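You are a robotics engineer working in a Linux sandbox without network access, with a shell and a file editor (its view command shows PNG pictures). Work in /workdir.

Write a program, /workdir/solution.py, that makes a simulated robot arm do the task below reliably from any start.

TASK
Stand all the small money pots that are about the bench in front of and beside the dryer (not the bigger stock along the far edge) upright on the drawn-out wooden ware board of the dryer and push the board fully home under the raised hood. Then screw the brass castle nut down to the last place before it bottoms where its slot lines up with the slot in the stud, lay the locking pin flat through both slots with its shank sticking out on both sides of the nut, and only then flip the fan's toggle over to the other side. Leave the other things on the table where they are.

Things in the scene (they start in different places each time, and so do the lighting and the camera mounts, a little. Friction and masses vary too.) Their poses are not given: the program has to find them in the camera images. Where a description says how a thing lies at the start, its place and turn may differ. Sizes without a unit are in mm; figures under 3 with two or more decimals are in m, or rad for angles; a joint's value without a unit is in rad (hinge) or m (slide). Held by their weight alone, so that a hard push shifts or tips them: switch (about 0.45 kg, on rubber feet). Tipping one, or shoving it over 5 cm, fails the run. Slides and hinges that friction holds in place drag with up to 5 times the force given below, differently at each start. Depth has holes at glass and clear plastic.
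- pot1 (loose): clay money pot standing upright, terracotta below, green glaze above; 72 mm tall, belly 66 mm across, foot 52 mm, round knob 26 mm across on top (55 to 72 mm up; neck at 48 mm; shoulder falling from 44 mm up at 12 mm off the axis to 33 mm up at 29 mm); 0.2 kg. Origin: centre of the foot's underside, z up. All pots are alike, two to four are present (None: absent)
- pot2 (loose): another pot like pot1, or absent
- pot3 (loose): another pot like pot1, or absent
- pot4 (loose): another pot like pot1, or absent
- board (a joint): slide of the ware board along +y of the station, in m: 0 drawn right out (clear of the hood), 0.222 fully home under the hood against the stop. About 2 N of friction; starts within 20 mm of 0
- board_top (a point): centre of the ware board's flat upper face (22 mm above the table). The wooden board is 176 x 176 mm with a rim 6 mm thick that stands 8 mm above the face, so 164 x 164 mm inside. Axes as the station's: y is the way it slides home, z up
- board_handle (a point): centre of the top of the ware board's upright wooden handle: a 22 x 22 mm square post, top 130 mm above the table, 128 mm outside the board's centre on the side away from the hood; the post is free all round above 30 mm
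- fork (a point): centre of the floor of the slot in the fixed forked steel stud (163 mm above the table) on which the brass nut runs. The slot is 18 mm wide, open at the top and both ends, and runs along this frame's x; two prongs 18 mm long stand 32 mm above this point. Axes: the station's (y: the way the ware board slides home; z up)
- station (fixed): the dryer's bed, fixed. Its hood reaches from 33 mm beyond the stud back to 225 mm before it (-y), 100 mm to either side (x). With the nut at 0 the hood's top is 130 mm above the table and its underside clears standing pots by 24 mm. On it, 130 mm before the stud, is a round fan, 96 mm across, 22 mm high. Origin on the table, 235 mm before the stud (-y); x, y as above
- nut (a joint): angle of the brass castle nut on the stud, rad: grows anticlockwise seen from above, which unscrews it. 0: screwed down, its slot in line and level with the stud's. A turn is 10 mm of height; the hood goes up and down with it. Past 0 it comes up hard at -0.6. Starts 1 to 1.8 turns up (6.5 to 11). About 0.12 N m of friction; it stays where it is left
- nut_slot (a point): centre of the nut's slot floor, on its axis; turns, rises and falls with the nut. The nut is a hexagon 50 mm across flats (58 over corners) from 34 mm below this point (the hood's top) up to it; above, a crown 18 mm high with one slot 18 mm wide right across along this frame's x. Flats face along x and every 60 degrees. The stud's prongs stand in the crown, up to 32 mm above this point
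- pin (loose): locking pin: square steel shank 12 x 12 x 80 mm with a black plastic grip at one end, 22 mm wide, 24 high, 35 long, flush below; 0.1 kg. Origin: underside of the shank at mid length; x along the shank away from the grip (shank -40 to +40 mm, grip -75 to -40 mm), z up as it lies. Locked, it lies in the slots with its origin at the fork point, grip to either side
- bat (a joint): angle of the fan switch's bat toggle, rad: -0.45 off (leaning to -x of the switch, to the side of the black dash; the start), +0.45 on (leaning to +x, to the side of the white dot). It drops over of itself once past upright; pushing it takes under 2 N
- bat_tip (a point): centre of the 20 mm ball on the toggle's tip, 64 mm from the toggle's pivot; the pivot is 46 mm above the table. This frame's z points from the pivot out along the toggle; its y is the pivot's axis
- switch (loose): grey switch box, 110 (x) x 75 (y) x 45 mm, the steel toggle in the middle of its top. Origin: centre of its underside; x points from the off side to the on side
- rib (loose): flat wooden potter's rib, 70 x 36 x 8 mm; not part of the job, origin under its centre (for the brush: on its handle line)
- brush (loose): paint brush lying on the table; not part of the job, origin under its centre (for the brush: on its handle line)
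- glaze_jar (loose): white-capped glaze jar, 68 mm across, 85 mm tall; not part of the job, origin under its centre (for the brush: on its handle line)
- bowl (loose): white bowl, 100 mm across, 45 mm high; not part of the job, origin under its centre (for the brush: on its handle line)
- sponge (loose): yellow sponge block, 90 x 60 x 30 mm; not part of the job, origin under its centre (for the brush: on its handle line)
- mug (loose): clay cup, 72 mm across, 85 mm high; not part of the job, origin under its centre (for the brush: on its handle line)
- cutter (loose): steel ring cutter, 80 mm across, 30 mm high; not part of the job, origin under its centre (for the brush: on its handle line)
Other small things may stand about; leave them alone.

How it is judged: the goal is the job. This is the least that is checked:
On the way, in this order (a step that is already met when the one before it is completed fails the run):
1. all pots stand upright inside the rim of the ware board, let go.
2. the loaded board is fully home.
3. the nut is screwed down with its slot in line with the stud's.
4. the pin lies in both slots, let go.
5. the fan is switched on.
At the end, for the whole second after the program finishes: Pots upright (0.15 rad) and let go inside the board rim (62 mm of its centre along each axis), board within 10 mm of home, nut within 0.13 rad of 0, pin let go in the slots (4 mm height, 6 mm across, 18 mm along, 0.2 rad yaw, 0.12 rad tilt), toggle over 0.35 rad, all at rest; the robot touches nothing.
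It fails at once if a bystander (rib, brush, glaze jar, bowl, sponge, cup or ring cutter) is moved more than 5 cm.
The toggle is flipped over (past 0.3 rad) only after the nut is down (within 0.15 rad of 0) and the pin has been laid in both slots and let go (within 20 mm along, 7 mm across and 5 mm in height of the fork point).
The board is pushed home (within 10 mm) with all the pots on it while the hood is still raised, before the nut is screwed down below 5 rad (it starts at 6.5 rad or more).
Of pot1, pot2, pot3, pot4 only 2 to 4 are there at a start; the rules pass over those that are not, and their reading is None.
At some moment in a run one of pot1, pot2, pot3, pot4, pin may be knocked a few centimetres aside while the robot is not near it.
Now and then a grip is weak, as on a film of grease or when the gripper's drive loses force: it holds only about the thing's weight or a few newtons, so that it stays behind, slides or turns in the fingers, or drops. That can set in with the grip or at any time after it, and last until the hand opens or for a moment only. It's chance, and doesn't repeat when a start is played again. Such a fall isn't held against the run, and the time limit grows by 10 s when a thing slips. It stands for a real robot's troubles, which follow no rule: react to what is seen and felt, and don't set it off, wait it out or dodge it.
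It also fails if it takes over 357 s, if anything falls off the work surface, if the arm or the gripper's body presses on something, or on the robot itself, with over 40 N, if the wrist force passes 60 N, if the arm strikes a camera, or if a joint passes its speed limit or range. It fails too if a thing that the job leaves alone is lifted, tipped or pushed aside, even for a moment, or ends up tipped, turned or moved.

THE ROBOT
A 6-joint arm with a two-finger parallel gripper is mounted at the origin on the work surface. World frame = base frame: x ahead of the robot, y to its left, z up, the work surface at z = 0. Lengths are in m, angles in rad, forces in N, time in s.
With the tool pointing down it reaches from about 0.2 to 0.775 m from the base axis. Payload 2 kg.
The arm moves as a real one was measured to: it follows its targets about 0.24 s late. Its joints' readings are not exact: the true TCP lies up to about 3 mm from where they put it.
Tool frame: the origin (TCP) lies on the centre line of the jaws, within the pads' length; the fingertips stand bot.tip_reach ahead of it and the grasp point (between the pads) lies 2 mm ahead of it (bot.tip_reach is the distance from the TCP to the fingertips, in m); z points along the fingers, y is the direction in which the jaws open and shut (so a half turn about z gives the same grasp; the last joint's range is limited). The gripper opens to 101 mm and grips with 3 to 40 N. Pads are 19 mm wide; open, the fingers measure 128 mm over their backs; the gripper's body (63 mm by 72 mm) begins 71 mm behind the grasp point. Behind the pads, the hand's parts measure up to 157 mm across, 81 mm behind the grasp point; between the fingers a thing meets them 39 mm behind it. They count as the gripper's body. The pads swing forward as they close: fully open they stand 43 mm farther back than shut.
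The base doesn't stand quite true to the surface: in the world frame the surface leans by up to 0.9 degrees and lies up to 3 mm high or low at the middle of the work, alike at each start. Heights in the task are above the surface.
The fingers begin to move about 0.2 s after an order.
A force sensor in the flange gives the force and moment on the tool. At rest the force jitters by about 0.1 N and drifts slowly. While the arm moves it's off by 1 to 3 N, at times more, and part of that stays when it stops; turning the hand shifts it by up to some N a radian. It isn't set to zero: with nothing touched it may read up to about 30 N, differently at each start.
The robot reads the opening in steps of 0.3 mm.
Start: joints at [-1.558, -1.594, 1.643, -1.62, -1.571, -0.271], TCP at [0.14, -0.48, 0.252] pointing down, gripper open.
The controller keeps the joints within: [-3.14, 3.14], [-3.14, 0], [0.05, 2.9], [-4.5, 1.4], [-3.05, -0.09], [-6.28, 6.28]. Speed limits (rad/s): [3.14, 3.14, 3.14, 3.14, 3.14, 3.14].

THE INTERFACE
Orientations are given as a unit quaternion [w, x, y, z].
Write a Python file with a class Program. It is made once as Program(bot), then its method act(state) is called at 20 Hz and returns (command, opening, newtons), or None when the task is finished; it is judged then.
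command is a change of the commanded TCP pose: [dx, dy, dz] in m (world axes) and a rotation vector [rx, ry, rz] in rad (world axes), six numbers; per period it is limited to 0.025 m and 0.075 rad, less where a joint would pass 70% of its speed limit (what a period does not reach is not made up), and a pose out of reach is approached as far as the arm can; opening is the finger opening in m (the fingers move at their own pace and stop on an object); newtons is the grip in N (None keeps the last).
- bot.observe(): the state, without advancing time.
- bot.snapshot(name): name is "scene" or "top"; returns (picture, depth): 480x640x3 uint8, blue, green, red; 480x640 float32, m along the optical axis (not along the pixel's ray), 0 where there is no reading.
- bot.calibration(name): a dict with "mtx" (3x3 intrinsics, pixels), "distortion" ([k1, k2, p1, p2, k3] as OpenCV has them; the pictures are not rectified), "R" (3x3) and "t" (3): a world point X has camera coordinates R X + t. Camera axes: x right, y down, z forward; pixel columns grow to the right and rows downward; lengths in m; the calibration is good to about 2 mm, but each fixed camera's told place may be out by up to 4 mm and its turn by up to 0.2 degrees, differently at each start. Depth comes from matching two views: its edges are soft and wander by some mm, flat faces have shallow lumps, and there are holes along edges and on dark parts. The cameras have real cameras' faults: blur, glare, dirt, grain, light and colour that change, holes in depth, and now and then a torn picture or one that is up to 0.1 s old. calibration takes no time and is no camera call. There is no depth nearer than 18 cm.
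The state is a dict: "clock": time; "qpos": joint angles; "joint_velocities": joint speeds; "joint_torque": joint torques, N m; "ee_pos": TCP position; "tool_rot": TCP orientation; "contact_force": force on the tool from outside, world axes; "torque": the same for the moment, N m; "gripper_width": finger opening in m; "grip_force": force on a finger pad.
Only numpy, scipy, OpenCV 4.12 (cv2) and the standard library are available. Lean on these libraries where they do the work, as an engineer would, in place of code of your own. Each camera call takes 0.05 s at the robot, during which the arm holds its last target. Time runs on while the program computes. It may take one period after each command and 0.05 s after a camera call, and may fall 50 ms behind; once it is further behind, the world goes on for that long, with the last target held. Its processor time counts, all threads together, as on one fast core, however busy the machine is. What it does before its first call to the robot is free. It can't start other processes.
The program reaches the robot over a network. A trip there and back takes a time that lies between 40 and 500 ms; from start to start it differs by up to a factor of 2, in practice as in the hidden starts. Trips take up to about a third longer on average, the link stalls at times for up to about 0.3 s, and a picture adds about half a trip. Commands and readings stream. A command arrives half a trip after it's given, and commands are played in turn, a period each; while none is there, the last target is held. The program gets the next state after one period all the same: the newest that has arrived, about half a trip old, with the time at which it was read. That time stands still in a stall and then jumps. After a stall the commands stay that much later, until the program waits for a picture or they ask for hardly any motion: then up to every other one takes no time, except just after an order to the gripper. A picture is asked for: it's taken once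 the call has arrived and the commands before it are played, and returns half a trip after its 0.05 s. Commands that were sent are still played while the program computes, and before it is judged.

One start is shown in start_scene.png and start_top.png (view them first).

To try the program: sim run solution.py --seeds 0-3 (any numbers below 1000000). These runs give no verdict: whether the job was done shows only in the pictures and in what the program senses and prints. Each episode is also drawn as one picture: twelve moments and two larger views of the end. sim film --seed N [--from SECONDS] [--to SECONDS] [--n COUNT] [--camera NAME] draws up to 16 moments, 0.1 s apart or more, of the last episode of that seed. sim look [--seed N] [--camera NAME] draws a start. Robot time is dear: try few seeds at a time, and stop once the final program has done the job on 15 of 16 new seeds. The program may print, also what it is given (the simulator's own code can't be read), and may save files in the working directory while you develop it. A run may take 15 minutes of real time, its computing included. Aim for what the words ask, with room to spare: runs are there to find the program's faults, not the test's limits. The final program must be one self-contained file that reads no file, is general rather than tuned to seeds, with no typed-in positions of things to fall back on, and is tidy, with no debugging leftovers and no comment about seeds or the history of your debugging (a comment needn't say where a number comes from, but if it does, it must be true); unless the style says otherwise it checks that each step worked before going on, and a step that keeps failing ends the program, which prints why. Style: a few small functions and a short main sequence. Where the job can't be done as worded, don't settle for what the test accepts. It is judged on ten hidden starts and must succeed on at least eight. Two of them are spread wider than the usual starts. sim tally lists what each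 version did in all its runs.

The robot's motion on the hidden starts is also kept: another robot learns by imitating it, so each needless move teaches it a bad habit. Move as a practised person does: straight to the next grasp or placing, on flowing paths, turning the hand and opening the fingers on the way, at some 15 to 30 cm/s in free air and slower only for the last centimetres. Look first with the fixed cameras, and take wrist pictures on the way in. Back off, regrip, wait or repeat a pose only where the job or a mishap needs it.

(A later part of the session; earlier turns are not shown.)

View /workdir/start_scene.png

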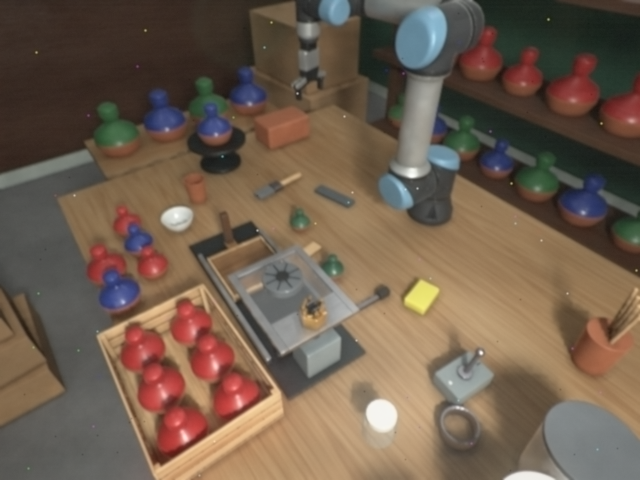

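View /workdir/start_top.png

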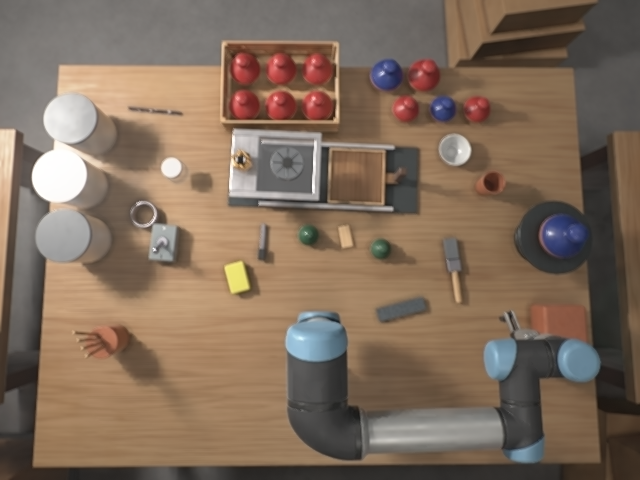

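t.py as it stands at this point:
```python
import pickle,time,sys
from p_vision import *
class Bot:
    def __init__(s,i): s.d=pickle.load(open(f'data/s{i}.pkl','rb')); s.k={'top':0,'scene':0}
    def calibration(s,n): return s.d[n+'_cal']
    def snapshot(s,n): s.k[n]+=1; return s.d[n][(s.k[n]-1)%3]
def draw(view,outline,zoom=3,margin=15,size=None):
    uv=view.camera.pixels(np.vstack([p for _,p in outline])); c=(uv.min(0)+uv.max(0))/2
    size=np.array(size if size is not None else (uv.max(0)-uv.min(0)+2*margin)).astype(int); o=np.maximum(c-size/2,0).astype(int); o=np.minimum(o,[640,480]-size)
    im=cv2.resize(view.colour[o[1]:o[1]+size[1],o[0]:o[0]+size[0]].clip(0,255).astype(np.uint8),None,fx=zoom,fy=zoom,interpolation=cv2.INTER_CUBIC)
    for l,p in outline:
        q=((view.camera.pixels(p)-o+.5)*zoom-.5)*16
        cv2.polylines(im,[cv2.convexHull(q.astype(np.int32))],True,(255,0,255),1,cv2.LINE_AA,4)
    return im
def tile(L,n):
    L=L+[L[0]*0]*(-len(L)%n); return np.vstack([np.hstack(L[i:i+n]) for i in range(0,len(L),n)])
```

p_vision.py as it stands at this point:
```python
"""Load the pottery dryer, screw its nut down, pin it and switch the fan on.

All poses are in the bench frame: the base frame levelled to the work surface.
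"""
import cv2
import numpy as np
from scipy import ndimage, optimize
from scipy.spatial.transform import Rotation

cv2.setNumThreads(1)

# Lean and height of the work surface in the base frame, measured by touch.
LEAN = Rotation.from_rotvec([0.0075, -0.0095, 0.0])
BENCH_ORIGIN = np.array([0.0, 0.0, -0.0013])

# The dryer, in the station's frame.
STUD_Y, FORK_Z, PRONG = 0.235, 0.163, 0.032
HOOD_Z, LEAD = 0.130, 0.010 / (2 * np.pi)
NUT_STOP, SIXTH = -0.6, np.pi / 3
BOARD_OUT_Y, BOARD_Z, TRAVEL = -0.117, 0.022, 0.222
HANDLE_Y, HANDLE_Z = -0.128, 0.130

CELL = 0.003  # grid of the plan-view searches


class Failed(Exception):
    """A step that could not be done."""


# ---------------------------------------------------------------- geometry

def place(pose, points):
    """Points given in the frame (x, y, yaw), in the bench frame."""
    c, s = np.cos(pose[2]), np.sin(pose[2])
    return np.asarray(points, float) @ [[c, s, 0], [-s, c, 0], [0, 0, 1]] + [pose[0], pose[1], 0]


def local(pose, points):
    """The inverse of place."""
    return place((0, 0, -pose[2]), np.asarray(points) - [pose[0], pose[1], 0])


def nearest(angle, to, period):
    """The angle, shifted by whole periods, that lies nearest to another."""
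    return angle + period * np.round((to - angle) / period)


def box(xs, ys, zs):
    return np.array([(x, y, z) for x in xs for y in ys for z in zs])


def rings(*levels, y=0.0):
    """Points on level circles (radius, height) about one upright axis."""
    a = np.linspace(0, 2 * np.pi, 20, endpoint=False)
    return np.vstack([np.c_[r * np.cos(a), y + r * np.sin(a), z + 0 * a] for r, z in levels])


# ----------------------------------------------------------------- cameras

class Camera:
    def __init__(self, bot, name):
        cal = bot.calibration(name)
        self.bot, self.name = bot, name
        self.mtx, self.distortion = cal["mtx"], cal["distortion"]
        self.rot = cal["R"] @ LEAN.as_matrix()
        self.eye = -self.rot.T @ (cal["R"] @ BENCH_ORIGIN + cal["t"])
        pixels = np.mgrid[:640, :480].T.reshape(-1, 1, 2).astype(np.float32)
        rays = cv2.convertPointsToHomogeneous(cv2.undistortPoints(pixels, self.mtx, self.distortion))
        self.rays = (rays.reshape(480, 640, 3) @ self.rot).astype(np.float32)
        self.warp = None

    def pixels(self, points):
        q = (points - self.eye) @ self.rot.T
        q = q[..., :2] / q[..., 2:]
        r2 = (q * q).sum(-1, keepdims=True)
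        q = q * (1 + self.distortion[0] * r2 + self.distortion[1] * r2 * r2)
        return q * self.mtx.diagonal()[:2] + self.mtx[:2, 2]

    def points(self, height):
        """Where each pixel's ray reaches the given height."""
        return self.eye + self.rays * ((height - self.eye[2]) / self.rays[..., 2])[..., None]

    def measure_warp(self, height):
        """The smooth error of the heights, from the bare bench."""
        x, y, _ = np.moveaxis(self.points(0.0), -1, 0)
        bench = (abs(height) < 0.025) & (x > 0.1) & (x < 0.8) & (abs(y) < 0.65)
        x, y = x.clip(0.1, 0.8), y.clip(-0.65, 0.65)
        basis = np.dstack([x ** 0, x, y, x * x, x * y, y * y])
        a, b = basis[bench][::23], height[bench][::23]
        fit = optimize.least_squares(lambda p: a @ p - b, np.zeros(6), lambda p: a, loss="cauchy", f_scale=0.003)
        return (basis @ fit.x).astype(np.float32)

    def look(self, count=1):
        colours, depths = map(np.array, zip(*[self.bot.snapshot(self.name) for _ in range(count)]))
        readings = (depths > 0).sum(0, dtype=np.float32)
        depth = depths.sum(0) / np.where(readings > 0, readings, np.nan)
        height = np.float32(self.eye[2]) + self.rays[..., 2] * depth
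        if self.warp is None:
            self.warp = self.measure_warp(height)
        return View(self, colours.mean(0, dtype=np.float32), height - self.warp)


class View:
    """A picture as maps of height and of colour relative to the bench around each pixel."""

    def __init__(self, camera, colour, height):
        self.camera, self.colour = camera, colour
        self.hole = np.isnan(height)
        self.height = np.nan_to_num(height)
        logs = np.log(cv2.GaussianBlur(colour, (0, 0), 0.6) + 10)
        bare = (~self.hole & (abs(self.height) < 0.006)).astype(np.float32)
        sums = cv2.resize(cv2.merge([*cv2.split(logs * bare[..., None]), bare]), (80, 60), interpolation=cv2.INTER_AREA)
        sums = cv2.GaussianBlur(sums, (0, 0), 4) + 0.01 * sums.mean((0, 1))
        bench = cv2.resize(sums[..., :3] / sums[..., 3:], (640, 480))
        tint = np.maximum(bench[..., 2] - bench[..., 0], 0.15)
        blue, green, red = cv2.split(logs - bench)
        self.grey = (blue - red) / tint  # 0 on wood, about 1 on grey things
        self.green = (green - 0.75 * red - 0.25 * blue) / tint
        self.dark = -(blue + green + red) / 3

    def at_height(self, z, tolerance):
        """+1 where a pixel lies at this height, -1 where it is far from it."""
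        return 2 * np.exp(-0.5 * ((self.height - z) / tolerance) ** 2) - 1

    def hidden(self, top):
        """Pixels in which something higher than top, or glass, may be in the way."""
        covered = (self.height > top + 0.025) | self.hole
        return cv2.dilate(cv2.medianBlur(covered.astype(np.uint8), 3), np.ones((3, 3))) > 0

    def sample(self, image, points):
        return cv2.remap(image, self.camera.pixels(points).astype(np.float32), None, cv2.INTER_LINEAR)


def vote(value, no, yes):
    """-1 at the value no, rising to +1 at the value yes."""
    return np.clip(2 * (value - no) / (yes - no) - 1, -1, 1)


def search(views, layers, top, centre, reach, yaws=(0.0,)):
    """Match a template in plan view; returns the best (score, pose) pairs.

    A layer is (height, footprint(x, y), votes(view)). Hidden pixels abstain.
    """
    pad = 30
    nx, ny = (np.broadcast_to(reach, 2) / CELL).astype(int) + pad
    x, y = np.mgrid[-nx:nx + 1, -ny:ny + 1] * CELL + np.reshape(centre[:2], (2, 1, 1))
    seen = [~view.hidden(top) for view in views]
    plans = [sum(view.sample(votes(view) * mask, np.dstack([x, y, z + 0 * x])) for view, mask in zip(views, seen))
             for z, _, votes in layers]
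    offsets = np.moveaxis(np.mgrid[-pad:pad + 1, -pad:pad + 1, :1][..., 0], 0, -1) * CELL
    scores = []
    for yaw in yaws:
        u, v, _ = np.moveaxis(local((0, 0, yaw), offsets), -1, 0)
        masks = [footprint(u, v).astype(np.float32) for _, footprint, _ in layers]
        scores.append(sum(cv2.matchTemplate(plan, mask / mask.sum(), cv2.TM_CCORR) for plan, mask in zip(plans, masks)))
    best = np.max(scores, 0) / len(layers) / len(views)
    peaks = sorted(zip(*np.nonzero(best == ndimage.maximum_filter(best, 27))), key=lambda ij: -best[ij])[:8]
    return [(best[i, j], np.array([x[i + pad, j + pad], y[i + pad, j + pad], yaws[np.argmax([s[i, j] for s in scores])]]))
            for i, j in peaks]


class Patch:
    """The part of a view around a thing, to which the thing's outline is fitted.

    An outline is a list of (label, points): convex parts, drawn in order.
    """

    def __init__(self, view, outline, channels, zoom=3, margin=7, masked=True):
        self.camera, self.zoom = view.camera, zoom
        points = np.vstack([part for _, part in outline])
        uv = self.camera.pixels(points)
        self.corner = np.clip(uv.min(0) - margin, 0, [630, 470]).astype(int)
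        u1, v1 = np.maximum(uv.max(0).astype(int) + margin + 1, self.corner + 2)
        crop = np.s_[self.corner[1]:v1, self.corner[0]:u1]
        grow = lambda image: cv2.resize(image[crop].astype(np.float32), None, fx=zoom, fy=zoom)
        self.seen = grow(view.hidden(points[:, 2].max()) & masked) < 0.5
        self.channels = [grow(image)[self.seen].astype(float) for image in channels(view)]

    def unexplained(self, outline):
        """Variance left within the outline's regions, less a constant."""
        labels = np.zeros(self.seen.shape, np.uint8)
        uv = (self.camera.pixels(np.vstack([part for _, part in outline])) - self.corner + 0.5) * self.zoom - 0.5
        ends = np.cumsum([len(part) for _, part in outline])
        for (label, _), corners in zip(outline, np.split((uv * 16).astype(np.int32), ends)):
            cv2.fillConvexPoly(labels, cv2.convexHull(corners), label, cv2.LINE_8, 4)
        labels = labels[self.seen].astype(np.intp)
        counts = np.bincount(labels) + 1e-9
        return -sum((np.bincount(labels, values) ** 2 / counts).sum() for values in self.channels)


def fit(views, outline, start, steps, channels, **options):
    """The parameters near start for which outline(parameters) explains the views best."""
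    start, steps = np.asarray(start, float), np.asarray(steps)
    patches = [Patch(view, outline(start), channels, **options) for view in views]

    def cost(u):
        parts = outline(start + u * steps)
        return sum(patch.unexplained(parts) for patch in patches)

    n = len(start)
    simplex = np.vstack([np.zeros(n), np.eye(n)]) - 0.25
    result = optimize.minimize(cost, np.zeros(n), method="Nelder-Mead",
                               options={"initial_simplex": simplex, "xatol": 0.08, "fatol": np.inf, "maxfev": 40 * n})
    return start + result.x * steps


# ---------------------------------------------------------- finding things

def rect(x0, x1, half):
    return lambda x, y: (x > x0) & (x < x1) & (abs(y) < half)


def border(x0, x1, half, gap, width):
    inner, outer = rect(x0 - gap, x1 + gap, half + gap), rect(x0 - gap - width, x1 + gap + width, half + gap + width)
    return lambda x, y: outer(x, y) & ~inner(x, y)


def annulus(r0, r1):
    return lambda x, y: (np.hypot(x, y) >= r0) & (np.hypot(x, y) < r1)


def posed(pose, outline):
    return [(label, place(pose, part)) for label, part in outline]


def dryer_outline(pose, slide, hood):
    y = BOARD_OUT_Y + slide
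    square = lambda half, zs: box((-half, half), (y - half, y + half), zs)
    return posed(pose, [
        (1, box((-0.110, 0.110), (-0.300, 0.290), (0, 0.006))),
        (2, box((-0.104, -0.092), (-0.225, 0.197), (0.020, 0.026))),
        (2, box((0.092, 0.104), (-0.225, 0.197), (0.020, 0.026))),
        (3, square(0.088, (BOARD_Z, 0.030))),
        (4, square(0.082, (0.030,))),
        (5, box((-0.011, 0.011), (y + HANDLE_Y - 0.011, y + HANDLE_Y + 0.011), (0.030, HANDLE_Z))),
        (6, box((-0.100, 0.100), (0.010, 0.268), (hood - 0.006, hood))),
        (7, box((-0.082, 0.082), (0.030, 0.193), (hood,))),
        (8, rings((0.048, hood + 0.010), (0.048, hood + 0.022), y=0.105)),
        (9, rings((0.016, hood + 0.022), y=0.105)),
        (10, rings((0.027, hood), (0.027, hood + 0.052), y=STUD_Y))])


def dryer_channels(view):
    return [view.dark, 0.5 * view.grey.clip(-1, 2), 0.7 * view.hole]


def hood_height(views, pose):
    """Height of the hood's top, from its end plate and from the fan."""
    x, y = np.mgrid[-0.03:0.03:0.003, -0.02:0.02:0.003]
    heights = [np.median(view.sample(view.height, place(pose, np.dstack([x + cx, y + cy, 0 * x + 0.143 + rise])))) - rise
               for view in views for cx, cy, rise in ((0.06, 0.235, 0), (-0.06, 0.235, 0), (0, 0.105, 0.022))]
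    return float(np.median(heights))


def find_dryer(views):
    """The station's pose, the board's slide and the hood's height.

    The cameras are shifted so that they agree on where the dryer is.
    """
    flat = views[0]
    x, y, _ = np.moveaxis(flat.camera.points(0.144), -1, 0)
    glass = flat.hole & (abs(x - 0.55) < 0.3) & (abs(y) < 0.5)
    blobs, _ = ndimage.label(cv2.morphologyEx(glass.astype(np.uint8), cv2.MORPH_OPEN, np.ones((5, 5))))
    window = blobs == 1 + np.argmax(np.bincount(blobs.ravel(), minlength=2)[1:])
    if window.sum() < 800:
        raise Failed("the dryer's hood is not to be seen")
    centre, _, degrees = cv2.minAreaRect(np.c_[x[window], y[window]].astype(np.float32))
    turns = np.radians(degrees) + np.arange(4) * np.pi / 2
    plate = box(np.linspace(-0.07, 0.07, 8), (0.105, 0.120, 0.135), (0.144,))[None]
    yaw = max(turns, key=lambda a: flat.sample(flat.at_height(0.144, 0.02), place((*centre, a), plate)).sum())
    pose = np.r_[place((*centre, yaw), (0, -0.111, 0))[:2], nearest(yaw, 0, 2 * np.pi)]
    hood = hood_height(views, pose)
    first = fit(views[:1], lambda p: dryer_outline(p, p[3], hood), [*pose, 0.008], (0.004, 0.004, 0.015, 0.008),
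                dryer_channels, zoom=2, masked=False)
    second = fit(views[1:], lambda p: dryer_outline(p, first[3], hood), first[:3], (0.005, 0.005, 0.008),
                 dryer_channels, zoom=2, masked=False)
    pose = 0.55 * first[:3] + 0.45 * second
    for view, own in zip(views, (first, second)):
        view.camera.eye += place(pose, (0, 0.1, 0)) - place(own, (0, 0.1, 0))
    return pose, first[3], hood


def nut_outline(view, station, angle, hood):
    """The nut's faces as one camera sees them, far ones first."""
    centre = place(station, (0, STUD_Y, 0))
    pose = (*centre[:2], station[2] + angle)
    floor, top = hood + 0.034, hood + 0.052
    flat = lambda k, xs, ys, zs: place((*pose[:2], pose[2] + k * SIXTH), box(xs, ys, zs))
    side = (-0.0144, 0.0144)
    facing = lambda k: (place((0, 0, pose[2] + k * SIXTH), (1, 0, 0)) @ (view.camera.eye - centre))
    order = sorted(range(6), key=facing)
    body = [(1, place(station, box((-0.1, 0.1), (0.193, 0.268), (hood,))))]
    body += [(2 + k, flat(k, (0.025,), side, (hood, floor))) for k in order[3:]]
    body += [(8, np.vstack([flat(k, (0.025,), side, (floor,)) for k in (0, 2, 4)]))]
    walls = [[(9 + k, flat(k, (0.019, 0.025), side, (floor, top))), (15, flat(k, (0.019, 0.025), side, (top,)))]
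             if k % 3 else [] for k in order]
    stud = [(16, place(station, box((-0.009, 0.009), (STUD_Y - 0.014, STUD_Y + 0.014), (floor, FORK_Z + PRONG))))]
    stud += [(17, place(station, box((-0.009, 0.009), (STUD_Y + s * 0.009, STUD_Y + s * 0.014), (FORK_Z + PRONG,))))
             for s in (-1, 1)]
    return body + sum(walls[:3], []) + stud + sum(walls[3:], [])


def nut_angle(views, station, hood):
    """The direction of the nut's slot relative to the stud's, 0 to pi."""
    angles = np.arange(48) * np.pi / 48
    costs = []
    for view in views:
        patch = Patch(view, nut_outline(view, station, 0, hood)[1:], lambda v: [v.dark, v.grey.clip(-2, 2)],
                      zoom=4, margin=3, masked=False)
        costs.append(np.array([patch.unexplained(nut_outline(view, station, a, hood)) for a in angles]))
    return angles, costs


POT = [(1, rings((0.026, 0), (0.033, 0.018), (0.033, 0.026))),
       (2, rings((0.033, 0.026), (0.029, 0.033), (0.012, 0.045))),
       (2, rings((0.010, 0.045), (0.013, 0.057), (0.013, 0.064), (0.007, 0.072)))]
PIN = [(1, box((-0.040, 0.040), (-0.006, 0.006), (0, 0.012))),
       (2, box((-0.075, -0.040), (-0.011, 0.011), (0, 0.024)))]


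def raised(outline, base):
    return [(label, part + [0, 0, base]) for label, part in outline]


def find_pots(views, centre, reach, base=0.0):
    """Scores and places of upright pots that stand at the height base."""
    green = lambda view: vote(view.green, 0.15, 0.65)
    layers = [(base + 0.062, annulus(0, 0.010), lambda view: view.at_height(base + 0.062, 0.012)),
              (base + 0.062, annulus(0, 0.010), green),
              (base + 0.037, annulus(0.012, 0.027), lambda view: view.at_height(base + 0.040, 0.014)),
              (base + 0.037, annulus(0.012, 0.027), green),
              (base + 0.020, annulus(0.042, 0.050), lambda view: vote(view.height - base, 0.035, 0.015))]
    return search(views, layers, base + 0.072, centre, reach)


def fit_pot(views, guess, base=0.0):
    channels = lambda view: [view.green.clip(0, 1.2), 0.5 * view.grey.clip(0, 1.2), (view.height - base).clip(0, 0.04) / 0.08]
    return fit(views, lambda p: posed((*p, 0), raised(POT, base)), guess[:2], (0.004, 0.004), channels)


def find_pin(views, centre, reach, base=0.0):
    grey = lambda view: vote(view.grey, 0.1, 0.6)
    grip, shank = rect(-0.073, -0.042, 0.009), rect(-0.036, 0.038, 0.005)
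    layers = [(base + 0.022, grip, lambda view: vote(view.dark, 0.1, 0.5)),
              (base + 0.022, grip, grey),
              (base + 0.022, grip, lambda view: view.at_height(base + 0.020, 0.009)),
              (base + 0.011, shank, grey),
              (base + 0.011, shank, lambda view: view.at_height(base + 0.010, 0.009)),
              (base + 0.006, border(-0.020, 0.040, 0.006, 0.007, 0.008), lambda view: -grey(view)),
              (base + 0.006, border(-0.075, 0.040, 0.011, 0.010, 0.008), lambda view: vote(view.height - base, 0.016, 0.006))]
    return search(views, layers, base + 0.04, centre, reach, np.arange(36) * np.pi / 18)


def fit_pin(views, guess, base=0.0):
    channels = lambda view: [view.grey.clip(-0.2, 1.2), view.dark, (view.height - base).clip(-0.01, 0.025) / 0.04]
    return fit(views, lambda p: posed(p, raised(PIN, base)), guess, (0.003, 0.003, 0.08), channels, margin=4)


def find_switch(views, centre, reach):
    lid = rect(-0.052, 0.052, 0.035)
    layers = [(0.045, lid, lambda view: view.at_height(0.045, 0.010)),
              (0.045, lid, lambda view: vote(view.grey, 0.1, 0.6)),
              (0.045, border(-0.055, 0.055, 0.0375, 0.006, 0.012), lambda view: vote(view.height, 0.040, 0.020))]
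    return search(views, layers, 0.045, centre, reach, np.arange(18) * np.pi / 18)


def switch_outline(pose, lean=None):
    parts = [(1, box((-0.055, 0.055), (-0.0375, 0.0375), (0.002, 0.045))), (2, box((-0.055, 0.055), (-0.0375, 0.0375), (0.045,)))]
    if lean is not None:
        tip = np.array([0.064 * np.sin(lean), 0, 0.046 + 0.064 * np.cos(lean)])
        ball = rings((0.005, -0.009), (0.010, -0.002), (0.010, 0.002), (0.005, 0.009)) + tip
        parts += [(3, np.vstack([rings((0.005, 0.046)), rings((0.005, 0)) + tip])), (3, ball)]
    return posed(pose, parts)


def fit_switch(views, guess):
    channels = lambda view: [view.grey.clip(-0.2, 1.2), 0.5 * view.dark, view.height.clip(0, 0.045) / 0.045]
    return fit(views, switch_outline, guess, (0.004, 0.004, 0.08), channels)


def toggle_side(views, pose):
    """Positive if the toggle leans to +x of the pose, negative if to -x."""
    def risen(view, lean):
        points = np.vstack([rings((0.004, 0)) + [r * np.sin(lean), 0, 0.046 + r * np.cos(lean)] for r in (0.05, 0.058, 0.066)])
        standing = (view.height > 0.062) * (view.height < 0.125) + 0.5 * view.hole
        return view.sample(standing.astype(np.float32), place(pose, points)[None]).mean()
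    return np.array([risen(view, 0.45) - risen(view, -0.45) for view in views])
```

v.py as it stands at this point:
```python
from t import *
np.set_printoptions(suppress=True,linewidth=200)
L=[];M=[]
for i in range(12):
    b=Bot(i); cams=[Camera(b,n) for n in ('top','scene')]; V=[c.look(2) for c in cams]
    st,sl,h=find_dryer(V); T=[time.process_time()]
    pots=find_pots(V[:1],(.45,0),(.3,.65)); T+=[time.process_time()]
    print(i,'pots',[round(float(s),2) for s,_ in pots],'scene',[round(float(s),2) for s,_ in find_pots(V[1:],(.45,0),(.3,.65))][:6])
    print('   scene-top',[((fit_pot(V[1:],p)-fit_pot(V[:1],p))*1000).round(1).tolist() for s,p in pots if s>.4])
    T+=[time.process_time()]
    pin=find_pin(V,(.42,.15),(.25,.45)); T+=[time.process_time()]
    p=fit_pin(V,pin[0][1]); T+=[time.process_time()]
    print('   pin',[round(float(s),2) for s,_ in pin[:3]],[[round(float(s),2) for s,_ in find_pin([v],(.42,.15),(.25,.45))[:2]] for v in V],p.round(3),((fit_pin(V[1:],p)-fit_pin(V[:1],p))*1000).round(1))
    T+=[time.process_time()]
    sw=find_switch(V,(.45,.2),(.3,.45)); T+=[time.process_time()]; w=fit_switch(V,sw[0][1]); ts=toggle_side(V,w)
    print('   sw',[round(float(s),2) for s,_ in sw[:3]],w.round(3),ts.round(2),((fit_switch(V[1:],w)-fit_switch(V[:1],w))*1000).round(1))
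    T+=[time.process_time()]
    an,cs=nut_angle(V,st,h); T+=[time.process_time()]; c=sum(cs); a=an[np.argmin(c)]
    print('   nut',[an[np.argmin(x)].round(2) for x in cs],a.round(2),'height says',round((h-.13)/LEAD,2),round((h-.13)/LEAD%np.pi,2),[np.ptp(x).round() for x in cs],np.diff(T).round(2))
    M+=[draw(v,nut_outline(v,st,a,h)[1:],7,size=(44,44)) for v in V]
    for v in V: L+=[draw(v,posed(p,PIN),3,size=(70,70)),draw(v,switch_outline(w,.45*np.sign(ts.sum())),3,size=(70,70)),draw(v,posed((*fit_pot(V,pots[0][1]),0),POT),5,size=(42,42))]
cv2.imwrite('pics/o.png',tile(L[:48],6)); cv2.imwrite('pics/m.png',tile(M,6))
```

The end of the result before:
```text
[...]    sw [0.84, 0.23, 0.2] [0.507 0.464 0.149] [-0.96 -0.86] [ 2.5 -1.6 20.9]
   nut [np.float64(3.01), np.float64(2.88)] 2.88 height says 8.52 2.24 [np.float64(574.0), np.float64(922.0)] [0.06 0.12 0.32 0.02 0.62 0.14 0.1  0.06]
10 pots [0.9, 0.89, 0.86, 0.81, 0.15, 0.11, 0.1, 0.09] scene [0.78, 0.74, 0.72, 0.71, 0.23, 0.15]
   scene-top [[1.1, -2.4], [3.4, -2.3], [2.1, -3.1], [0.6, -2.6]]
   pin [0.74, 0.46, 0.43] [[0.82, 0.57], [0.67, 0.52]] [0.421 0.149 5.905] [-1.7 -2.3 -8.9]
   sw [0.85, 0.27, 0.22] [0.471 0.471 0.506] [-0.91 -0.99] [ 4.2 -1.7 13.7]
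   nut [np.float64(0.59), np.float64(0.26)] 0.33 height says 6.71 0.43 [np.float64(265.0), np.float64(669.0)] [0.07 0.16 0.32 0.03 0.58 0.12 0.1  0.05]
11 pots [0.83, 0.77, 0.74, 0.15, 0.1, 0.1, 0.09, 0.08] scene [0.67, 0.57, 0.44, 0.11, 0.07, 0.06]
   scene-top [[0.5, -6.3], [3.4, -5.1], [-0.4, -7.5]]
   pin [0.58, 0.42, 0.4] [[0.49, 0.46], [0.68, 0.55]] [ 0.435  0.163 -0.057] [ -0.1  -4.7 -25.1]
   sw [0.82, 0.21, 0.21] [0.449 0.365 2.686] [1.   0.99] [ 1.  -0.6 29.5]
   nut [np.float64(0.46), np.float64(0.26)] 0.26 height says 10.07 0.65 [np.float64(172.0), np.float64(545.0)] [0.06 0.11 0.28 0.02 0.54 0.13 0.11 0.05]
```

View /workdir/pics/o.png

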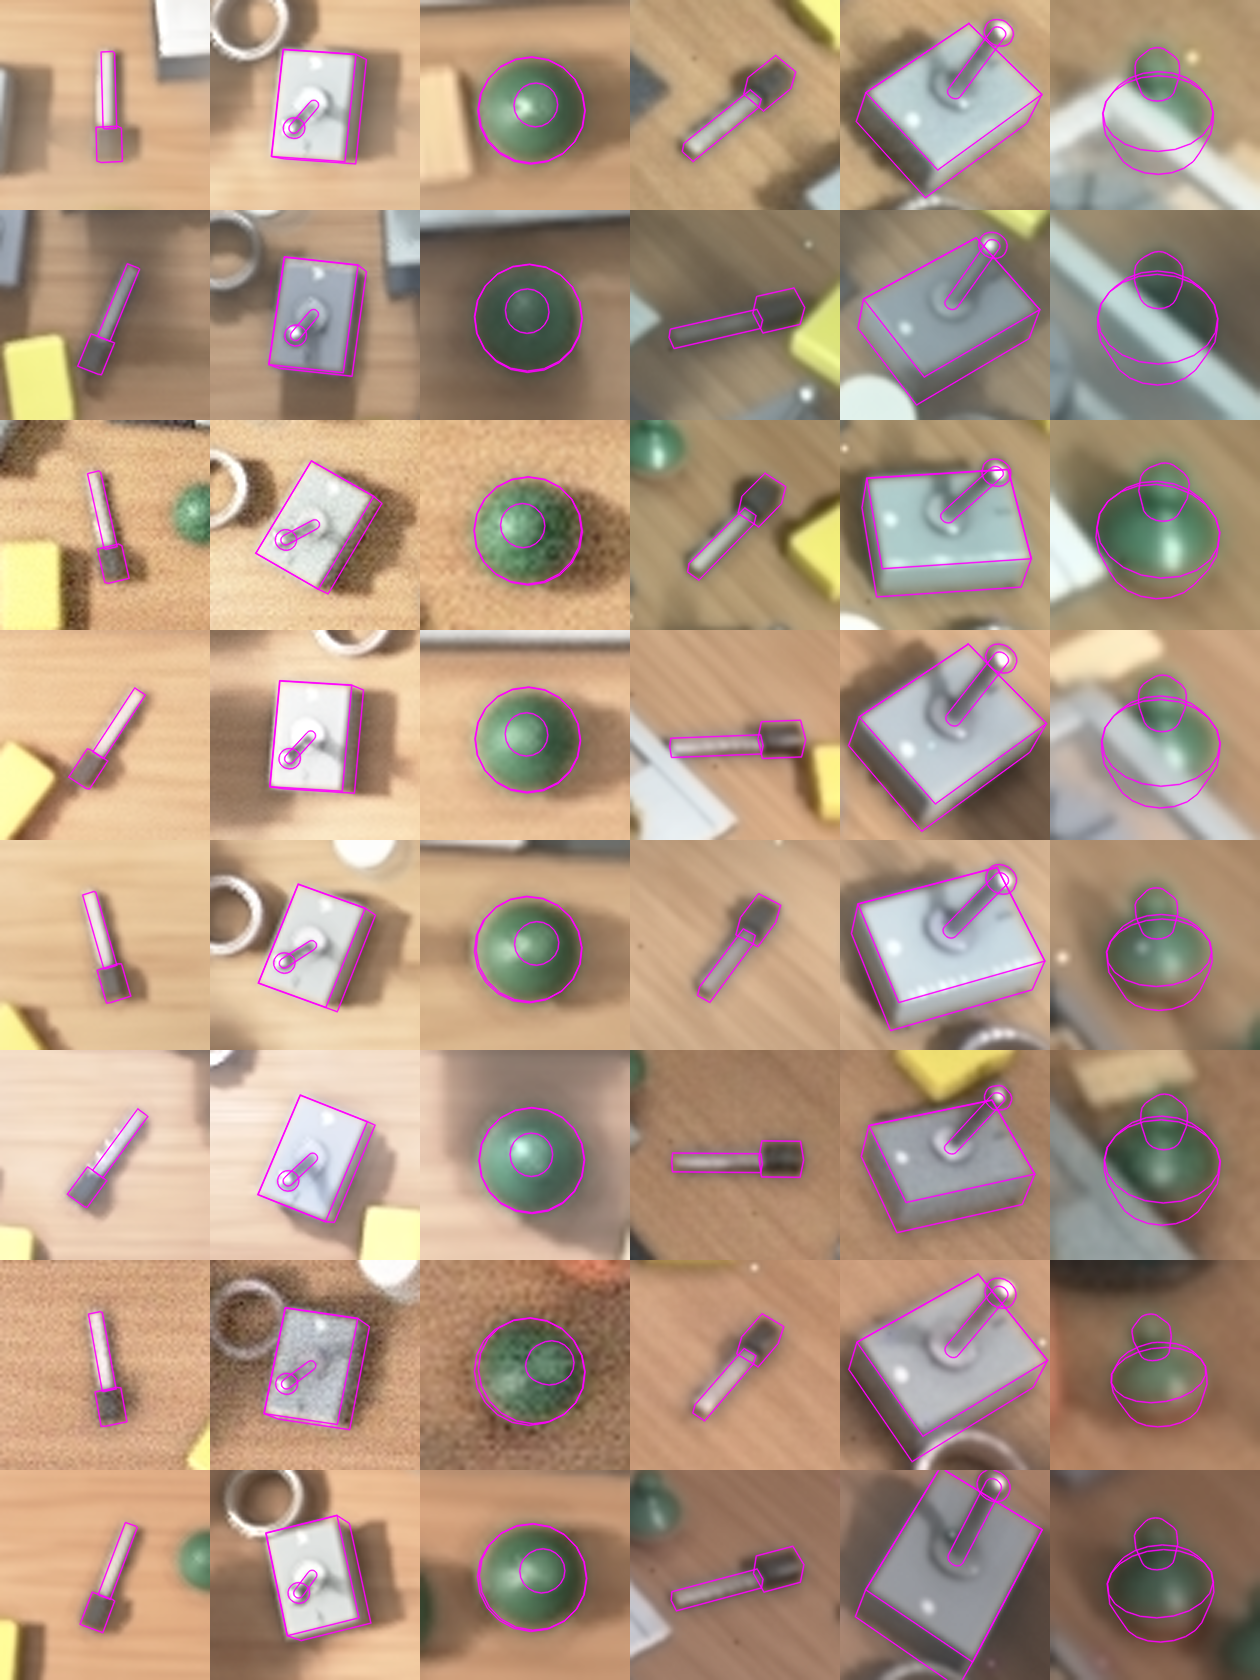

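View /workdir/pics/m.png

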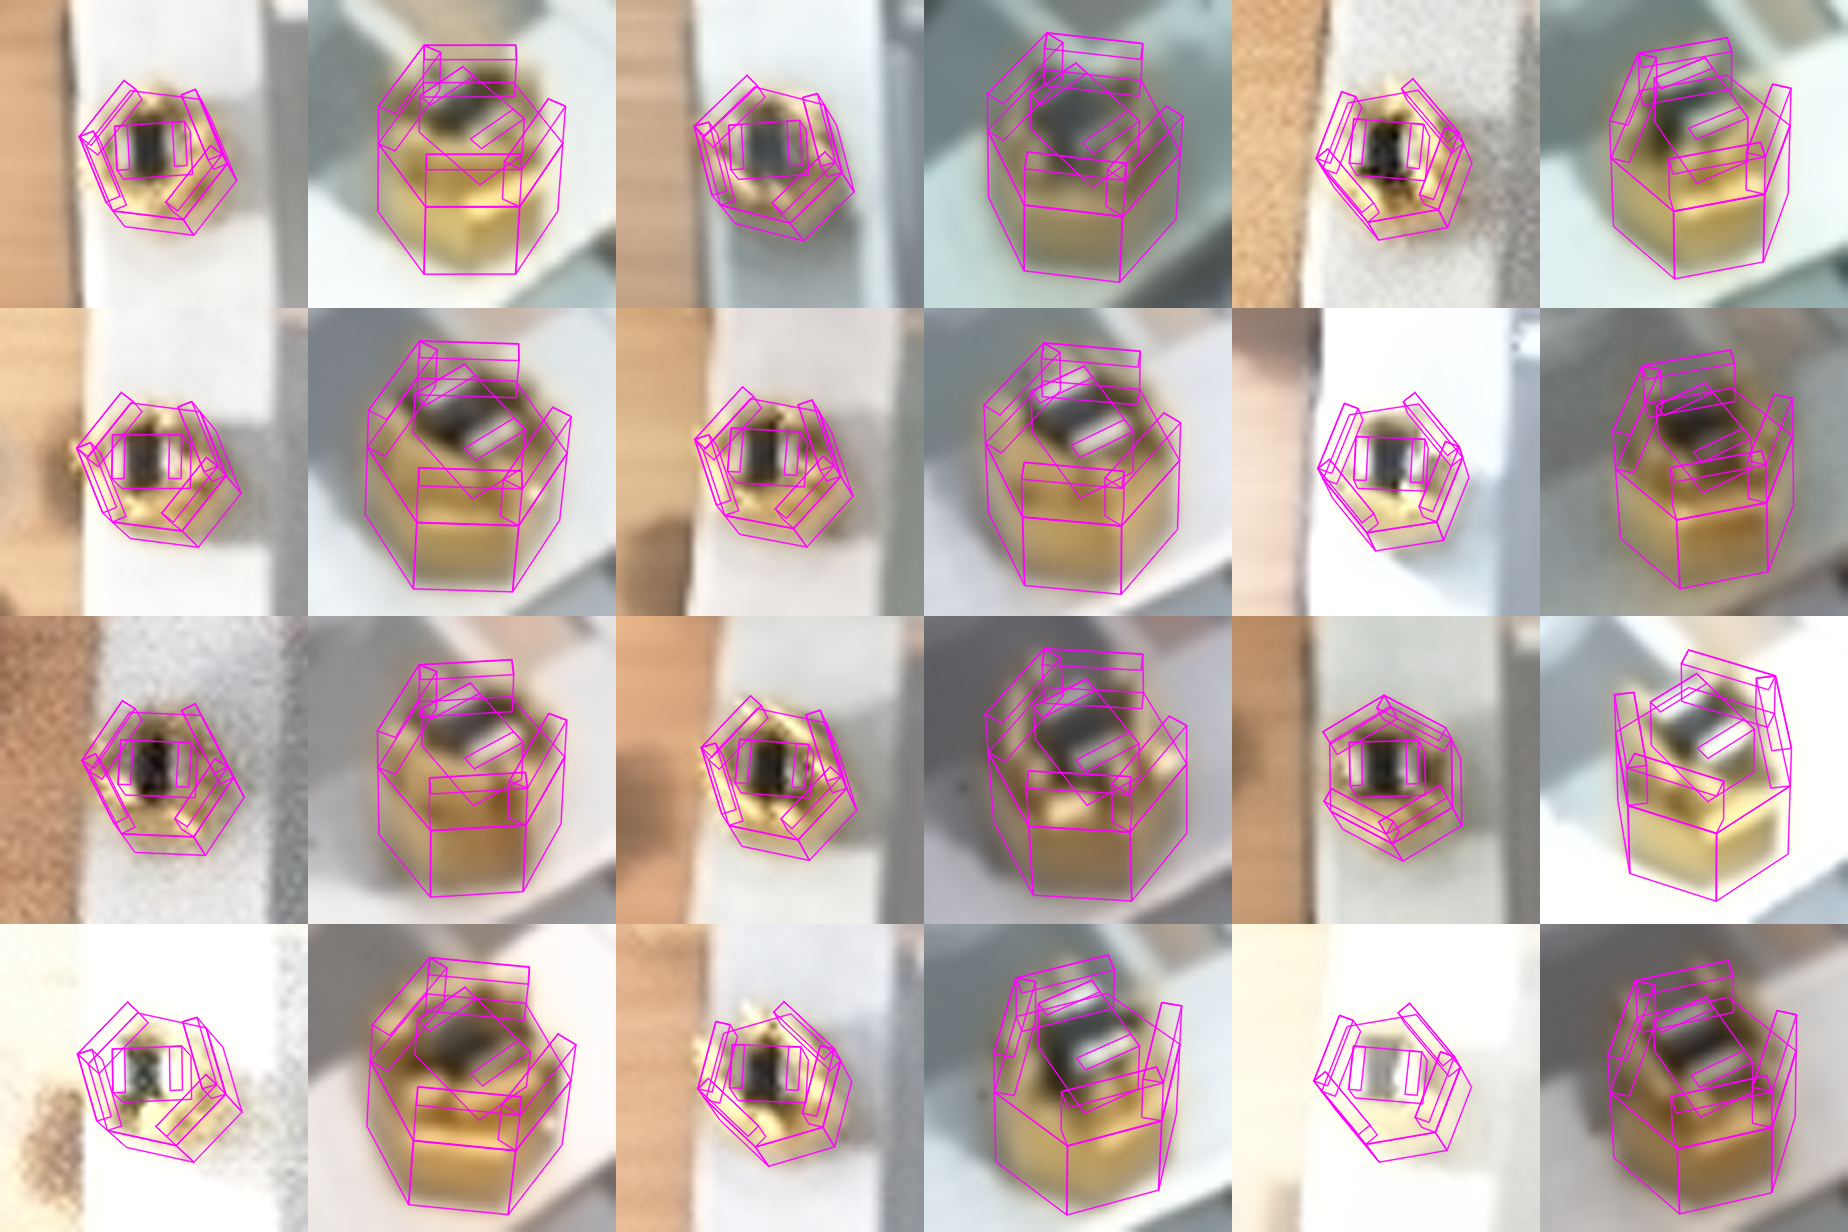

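```bash
cd /workdir; cat > nutfit.py <<'E'
from t import *
np.set_printoptions(suppress=True,linewidth=200)
def hexa(r,zs): 
    a=(np.arange(6)+.5)*SIXTH; return np.array([(r*np.cos(t),r*np.sin(t),z) for t in a for z in zs])
def nut_outline(view, station, angle, hood, g):
    centre = place(station, (0, STUD_Y, 0))
    pose = (*centre[:2], station[2] + angle)
    floor, top = hood + 0.034, hood + 0.034+g[6]
    eye=local(pose,view.camera.eye)
    a=(np.arange(7)-.5)*SIXTH; c=np.c_[np.cos(a),np.sin(a)]*.0289
    prism=lambda xy,zs: place(pose,[(x,y,z) for x,y in xy for z in zs])
    parts=[(1, place(station, box((-0.1, 0.1), (0.193, 0.268), (hood,))))]
    parts+=[(2+k,prism(c[k:k+2],(hood,floor))) for k in range(6) if (c[k]+c[k+1])@eye[:2]>0]
    parts+=[(8,prism(c[:6],(floor,)))]
    q=np.array([(g[0],g[1]),(g[2],g[3]),(0,g[4]),(0,g[5]),(g[7],g[1])])
    W=sorted([q*(i,j) for i in (-1,1) for j in (-1,1)],key=lambda w:w.mean(0)@eye[:2])
    walls=[[(9,prism(w,(floor,top))),(10,prism(w,(top,)))] for w in W]
    stud = [(16, place(station, box((-0.009, 0.009), (STUD_Y - g[8], STUD_Y + g[8]), (floor, FORK_Z + PRONG))))]
    stud += [(17, place(station, box((-0.009, 0.009), (STUD_Y + s * 0.009, STUD_Y + s * g[8]), (FORK_Z + PRONG,)))) for s in (-1, 1)]
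    return parts+sum(walls[:2],[])+stud+sum(walls[2:],[])
D=[]
g0=np.array([.022,.009,.018,.017,.023,.018,.018,.016,.014])
for i in range(12):
    b=Bot(i); V=[Camera(b,n).look(2) for n in ('top','scene')]; st,sl,h=find_dryer(V); h+=.001
    D.append((V,st,h,[Patch(v,nut_outline(v,st,0,h,g0)[1:],lambda v:[v.dark*.7,v.grey.clip(-2,1.2)],zoom=4,margin=3,masked=False) for v in V]))
an=np.arange(36)*np.pi/36
def costs(g,d,an):
    V,st,h,P=d; return np.array([[p.unexplained(nut_outline(v,st,a,h,g)) for a in an] for v,p in zip(V,P)])
def report(g):
    A=[]
    for i,d in enumerate(D):
        c=costs(g,d,an); a=an[c.sum(0).argmin()]; A.append(a); hs=(d[2]-.13)/LEAD
        print(i,an[c.argmin(1)].round(2),a.round(2),round(nearest(a,hs,np.pi)-hs,2),np.ptp(c,axis=1).round())
    return A
if __name__=='__main__':
  g=g0
  for it in range(2):
    A=report(g)
    r=optimize.minimize(lambda u:sum(costs(u/1000,d,[a]).sum() for d,a in zip(D,A)),g*1000,method='Nelder-Mead',options=dict(maxfev=600,initial_simplex=np.vstack([g*1000,g*1000+3*np.eye(9)])))
    g=r.x/1000; print(r.x.round(1),r.fun)
  A=report(g)
  cv2.imwrite('pics/m.png',tile([im for d,a in zip(D,A) for v in d[0][1:] for im in (draw(v,nut_outline(v,d[1],a,d[2],g)[1:],7,size=(44,44)),draw(v,[(0,place(d[1],[(0,STUD_Y,d[2]+.028)]))],7,size=(44,44)))],6))
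E
time python3 nutfit.py
```

View /workdir/pics/m.png

```text
0 [2.53 2.79] 2.71 -0.08 [ 86. 435.]
1 [1.92 0.7 ] 0.7 0.48 [137. 863.]
2 [0.35 0.26] 0.26 -0.31 [147. 689.]
3 [1.92 1.92] 1.92 -0.05 [ 91. 707.]
4 [1.83 3.05] 1.92 0.23 [107. 714.]
5 [0.17 1.22] 1.22 -0.32 [273. 555.]
6 [2.18 2.09] 2.09 -0.39 [ 56. 385.]
7 [0.79 0.96] 0.96 0.13 [ 30. 584.]
8 [1.48 1.4 ] 1.4 0.62 [ 52. 362.]
9 [2.88 2.88] 2.88 0.01 [541. 927.]
10 [0.61 0.61] 0.61 -0.44 [156. 666.]
11 [0.44 1.4 ] 1.4 0.12 [104. 380.]
[19.8 -0.8 16.5 15.  23.  13.7 14.6 16.  17.9] -197803.300023191
0 [2.44 2.18] 2.18 -0.6 [ 79. 327.]
1 [1.83 0.7 ] 0.7 0.48 [143. 610.]
2 [0.44 2.27] 2.36 -1.36 [ 88. 396.]
3 [2.09 0.87] 0.87 -1.1 [ 93. 599.]
4 [2.01 0.87] 0.87 -0.82 [ 67. 750.]
5 [2.27 1.22] 1.31 -0.23 [273. 352.]
6 [0.26 2.18] 2.18 -0.31 [ 45. 372.]
7 [1.83 0.96] 0.96 0.13 [ 41. 525.]
8 [2.36 2.62] 2.62 -1.3 [ 65. 214.]
9 [2.88 2.88] 2.88 0.01 [379. 555.]
10 [1.75 0.79] 0.79 -0.27 [ 89. 389.]
11 [2.62 1.4 ] 1.4 0.12 [185. 215.]
[19.5 -0.5 16.8 14.7 23.2 13.7 14.9 16.4 17.7] -198580.02024617168
0 [2.44 2.18] 2.18 -0.6 [ 79. 347.]
1 [1.83 0.7 ] 0.7 0.48 [141. 619.]
2 [0.44 2.36] 2.36 -1.36 [ 84. 400.]
3 [2.09 0.87] 0.87 -1.1 [ 99. 611.]
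4 [2.01 0.87] 0.87 -0.82 [ 66. 763.]
5 [2.18 1.22] 1.31 -0.23 [276. 369.]
6 [0.26 2.18] 2.18 -0.31 [ 43. 374.]
7 [1.92 0.96] 0.96 0.13 [ 42. 546.]
8 [2.36 2.62] 2.62 -1.3 [ 68. 236.]
9 [2.88 2.88] 2.88 0.01 [394. 592.]
10 [1.75 0.79] 0.79 -0.27 [ 88. 412.]
11 [2.62 1.4 ] 1.4 0.12 [178. 226.]

real	0m27.026s
user	0m28.686s
sys	0m1.221s
```

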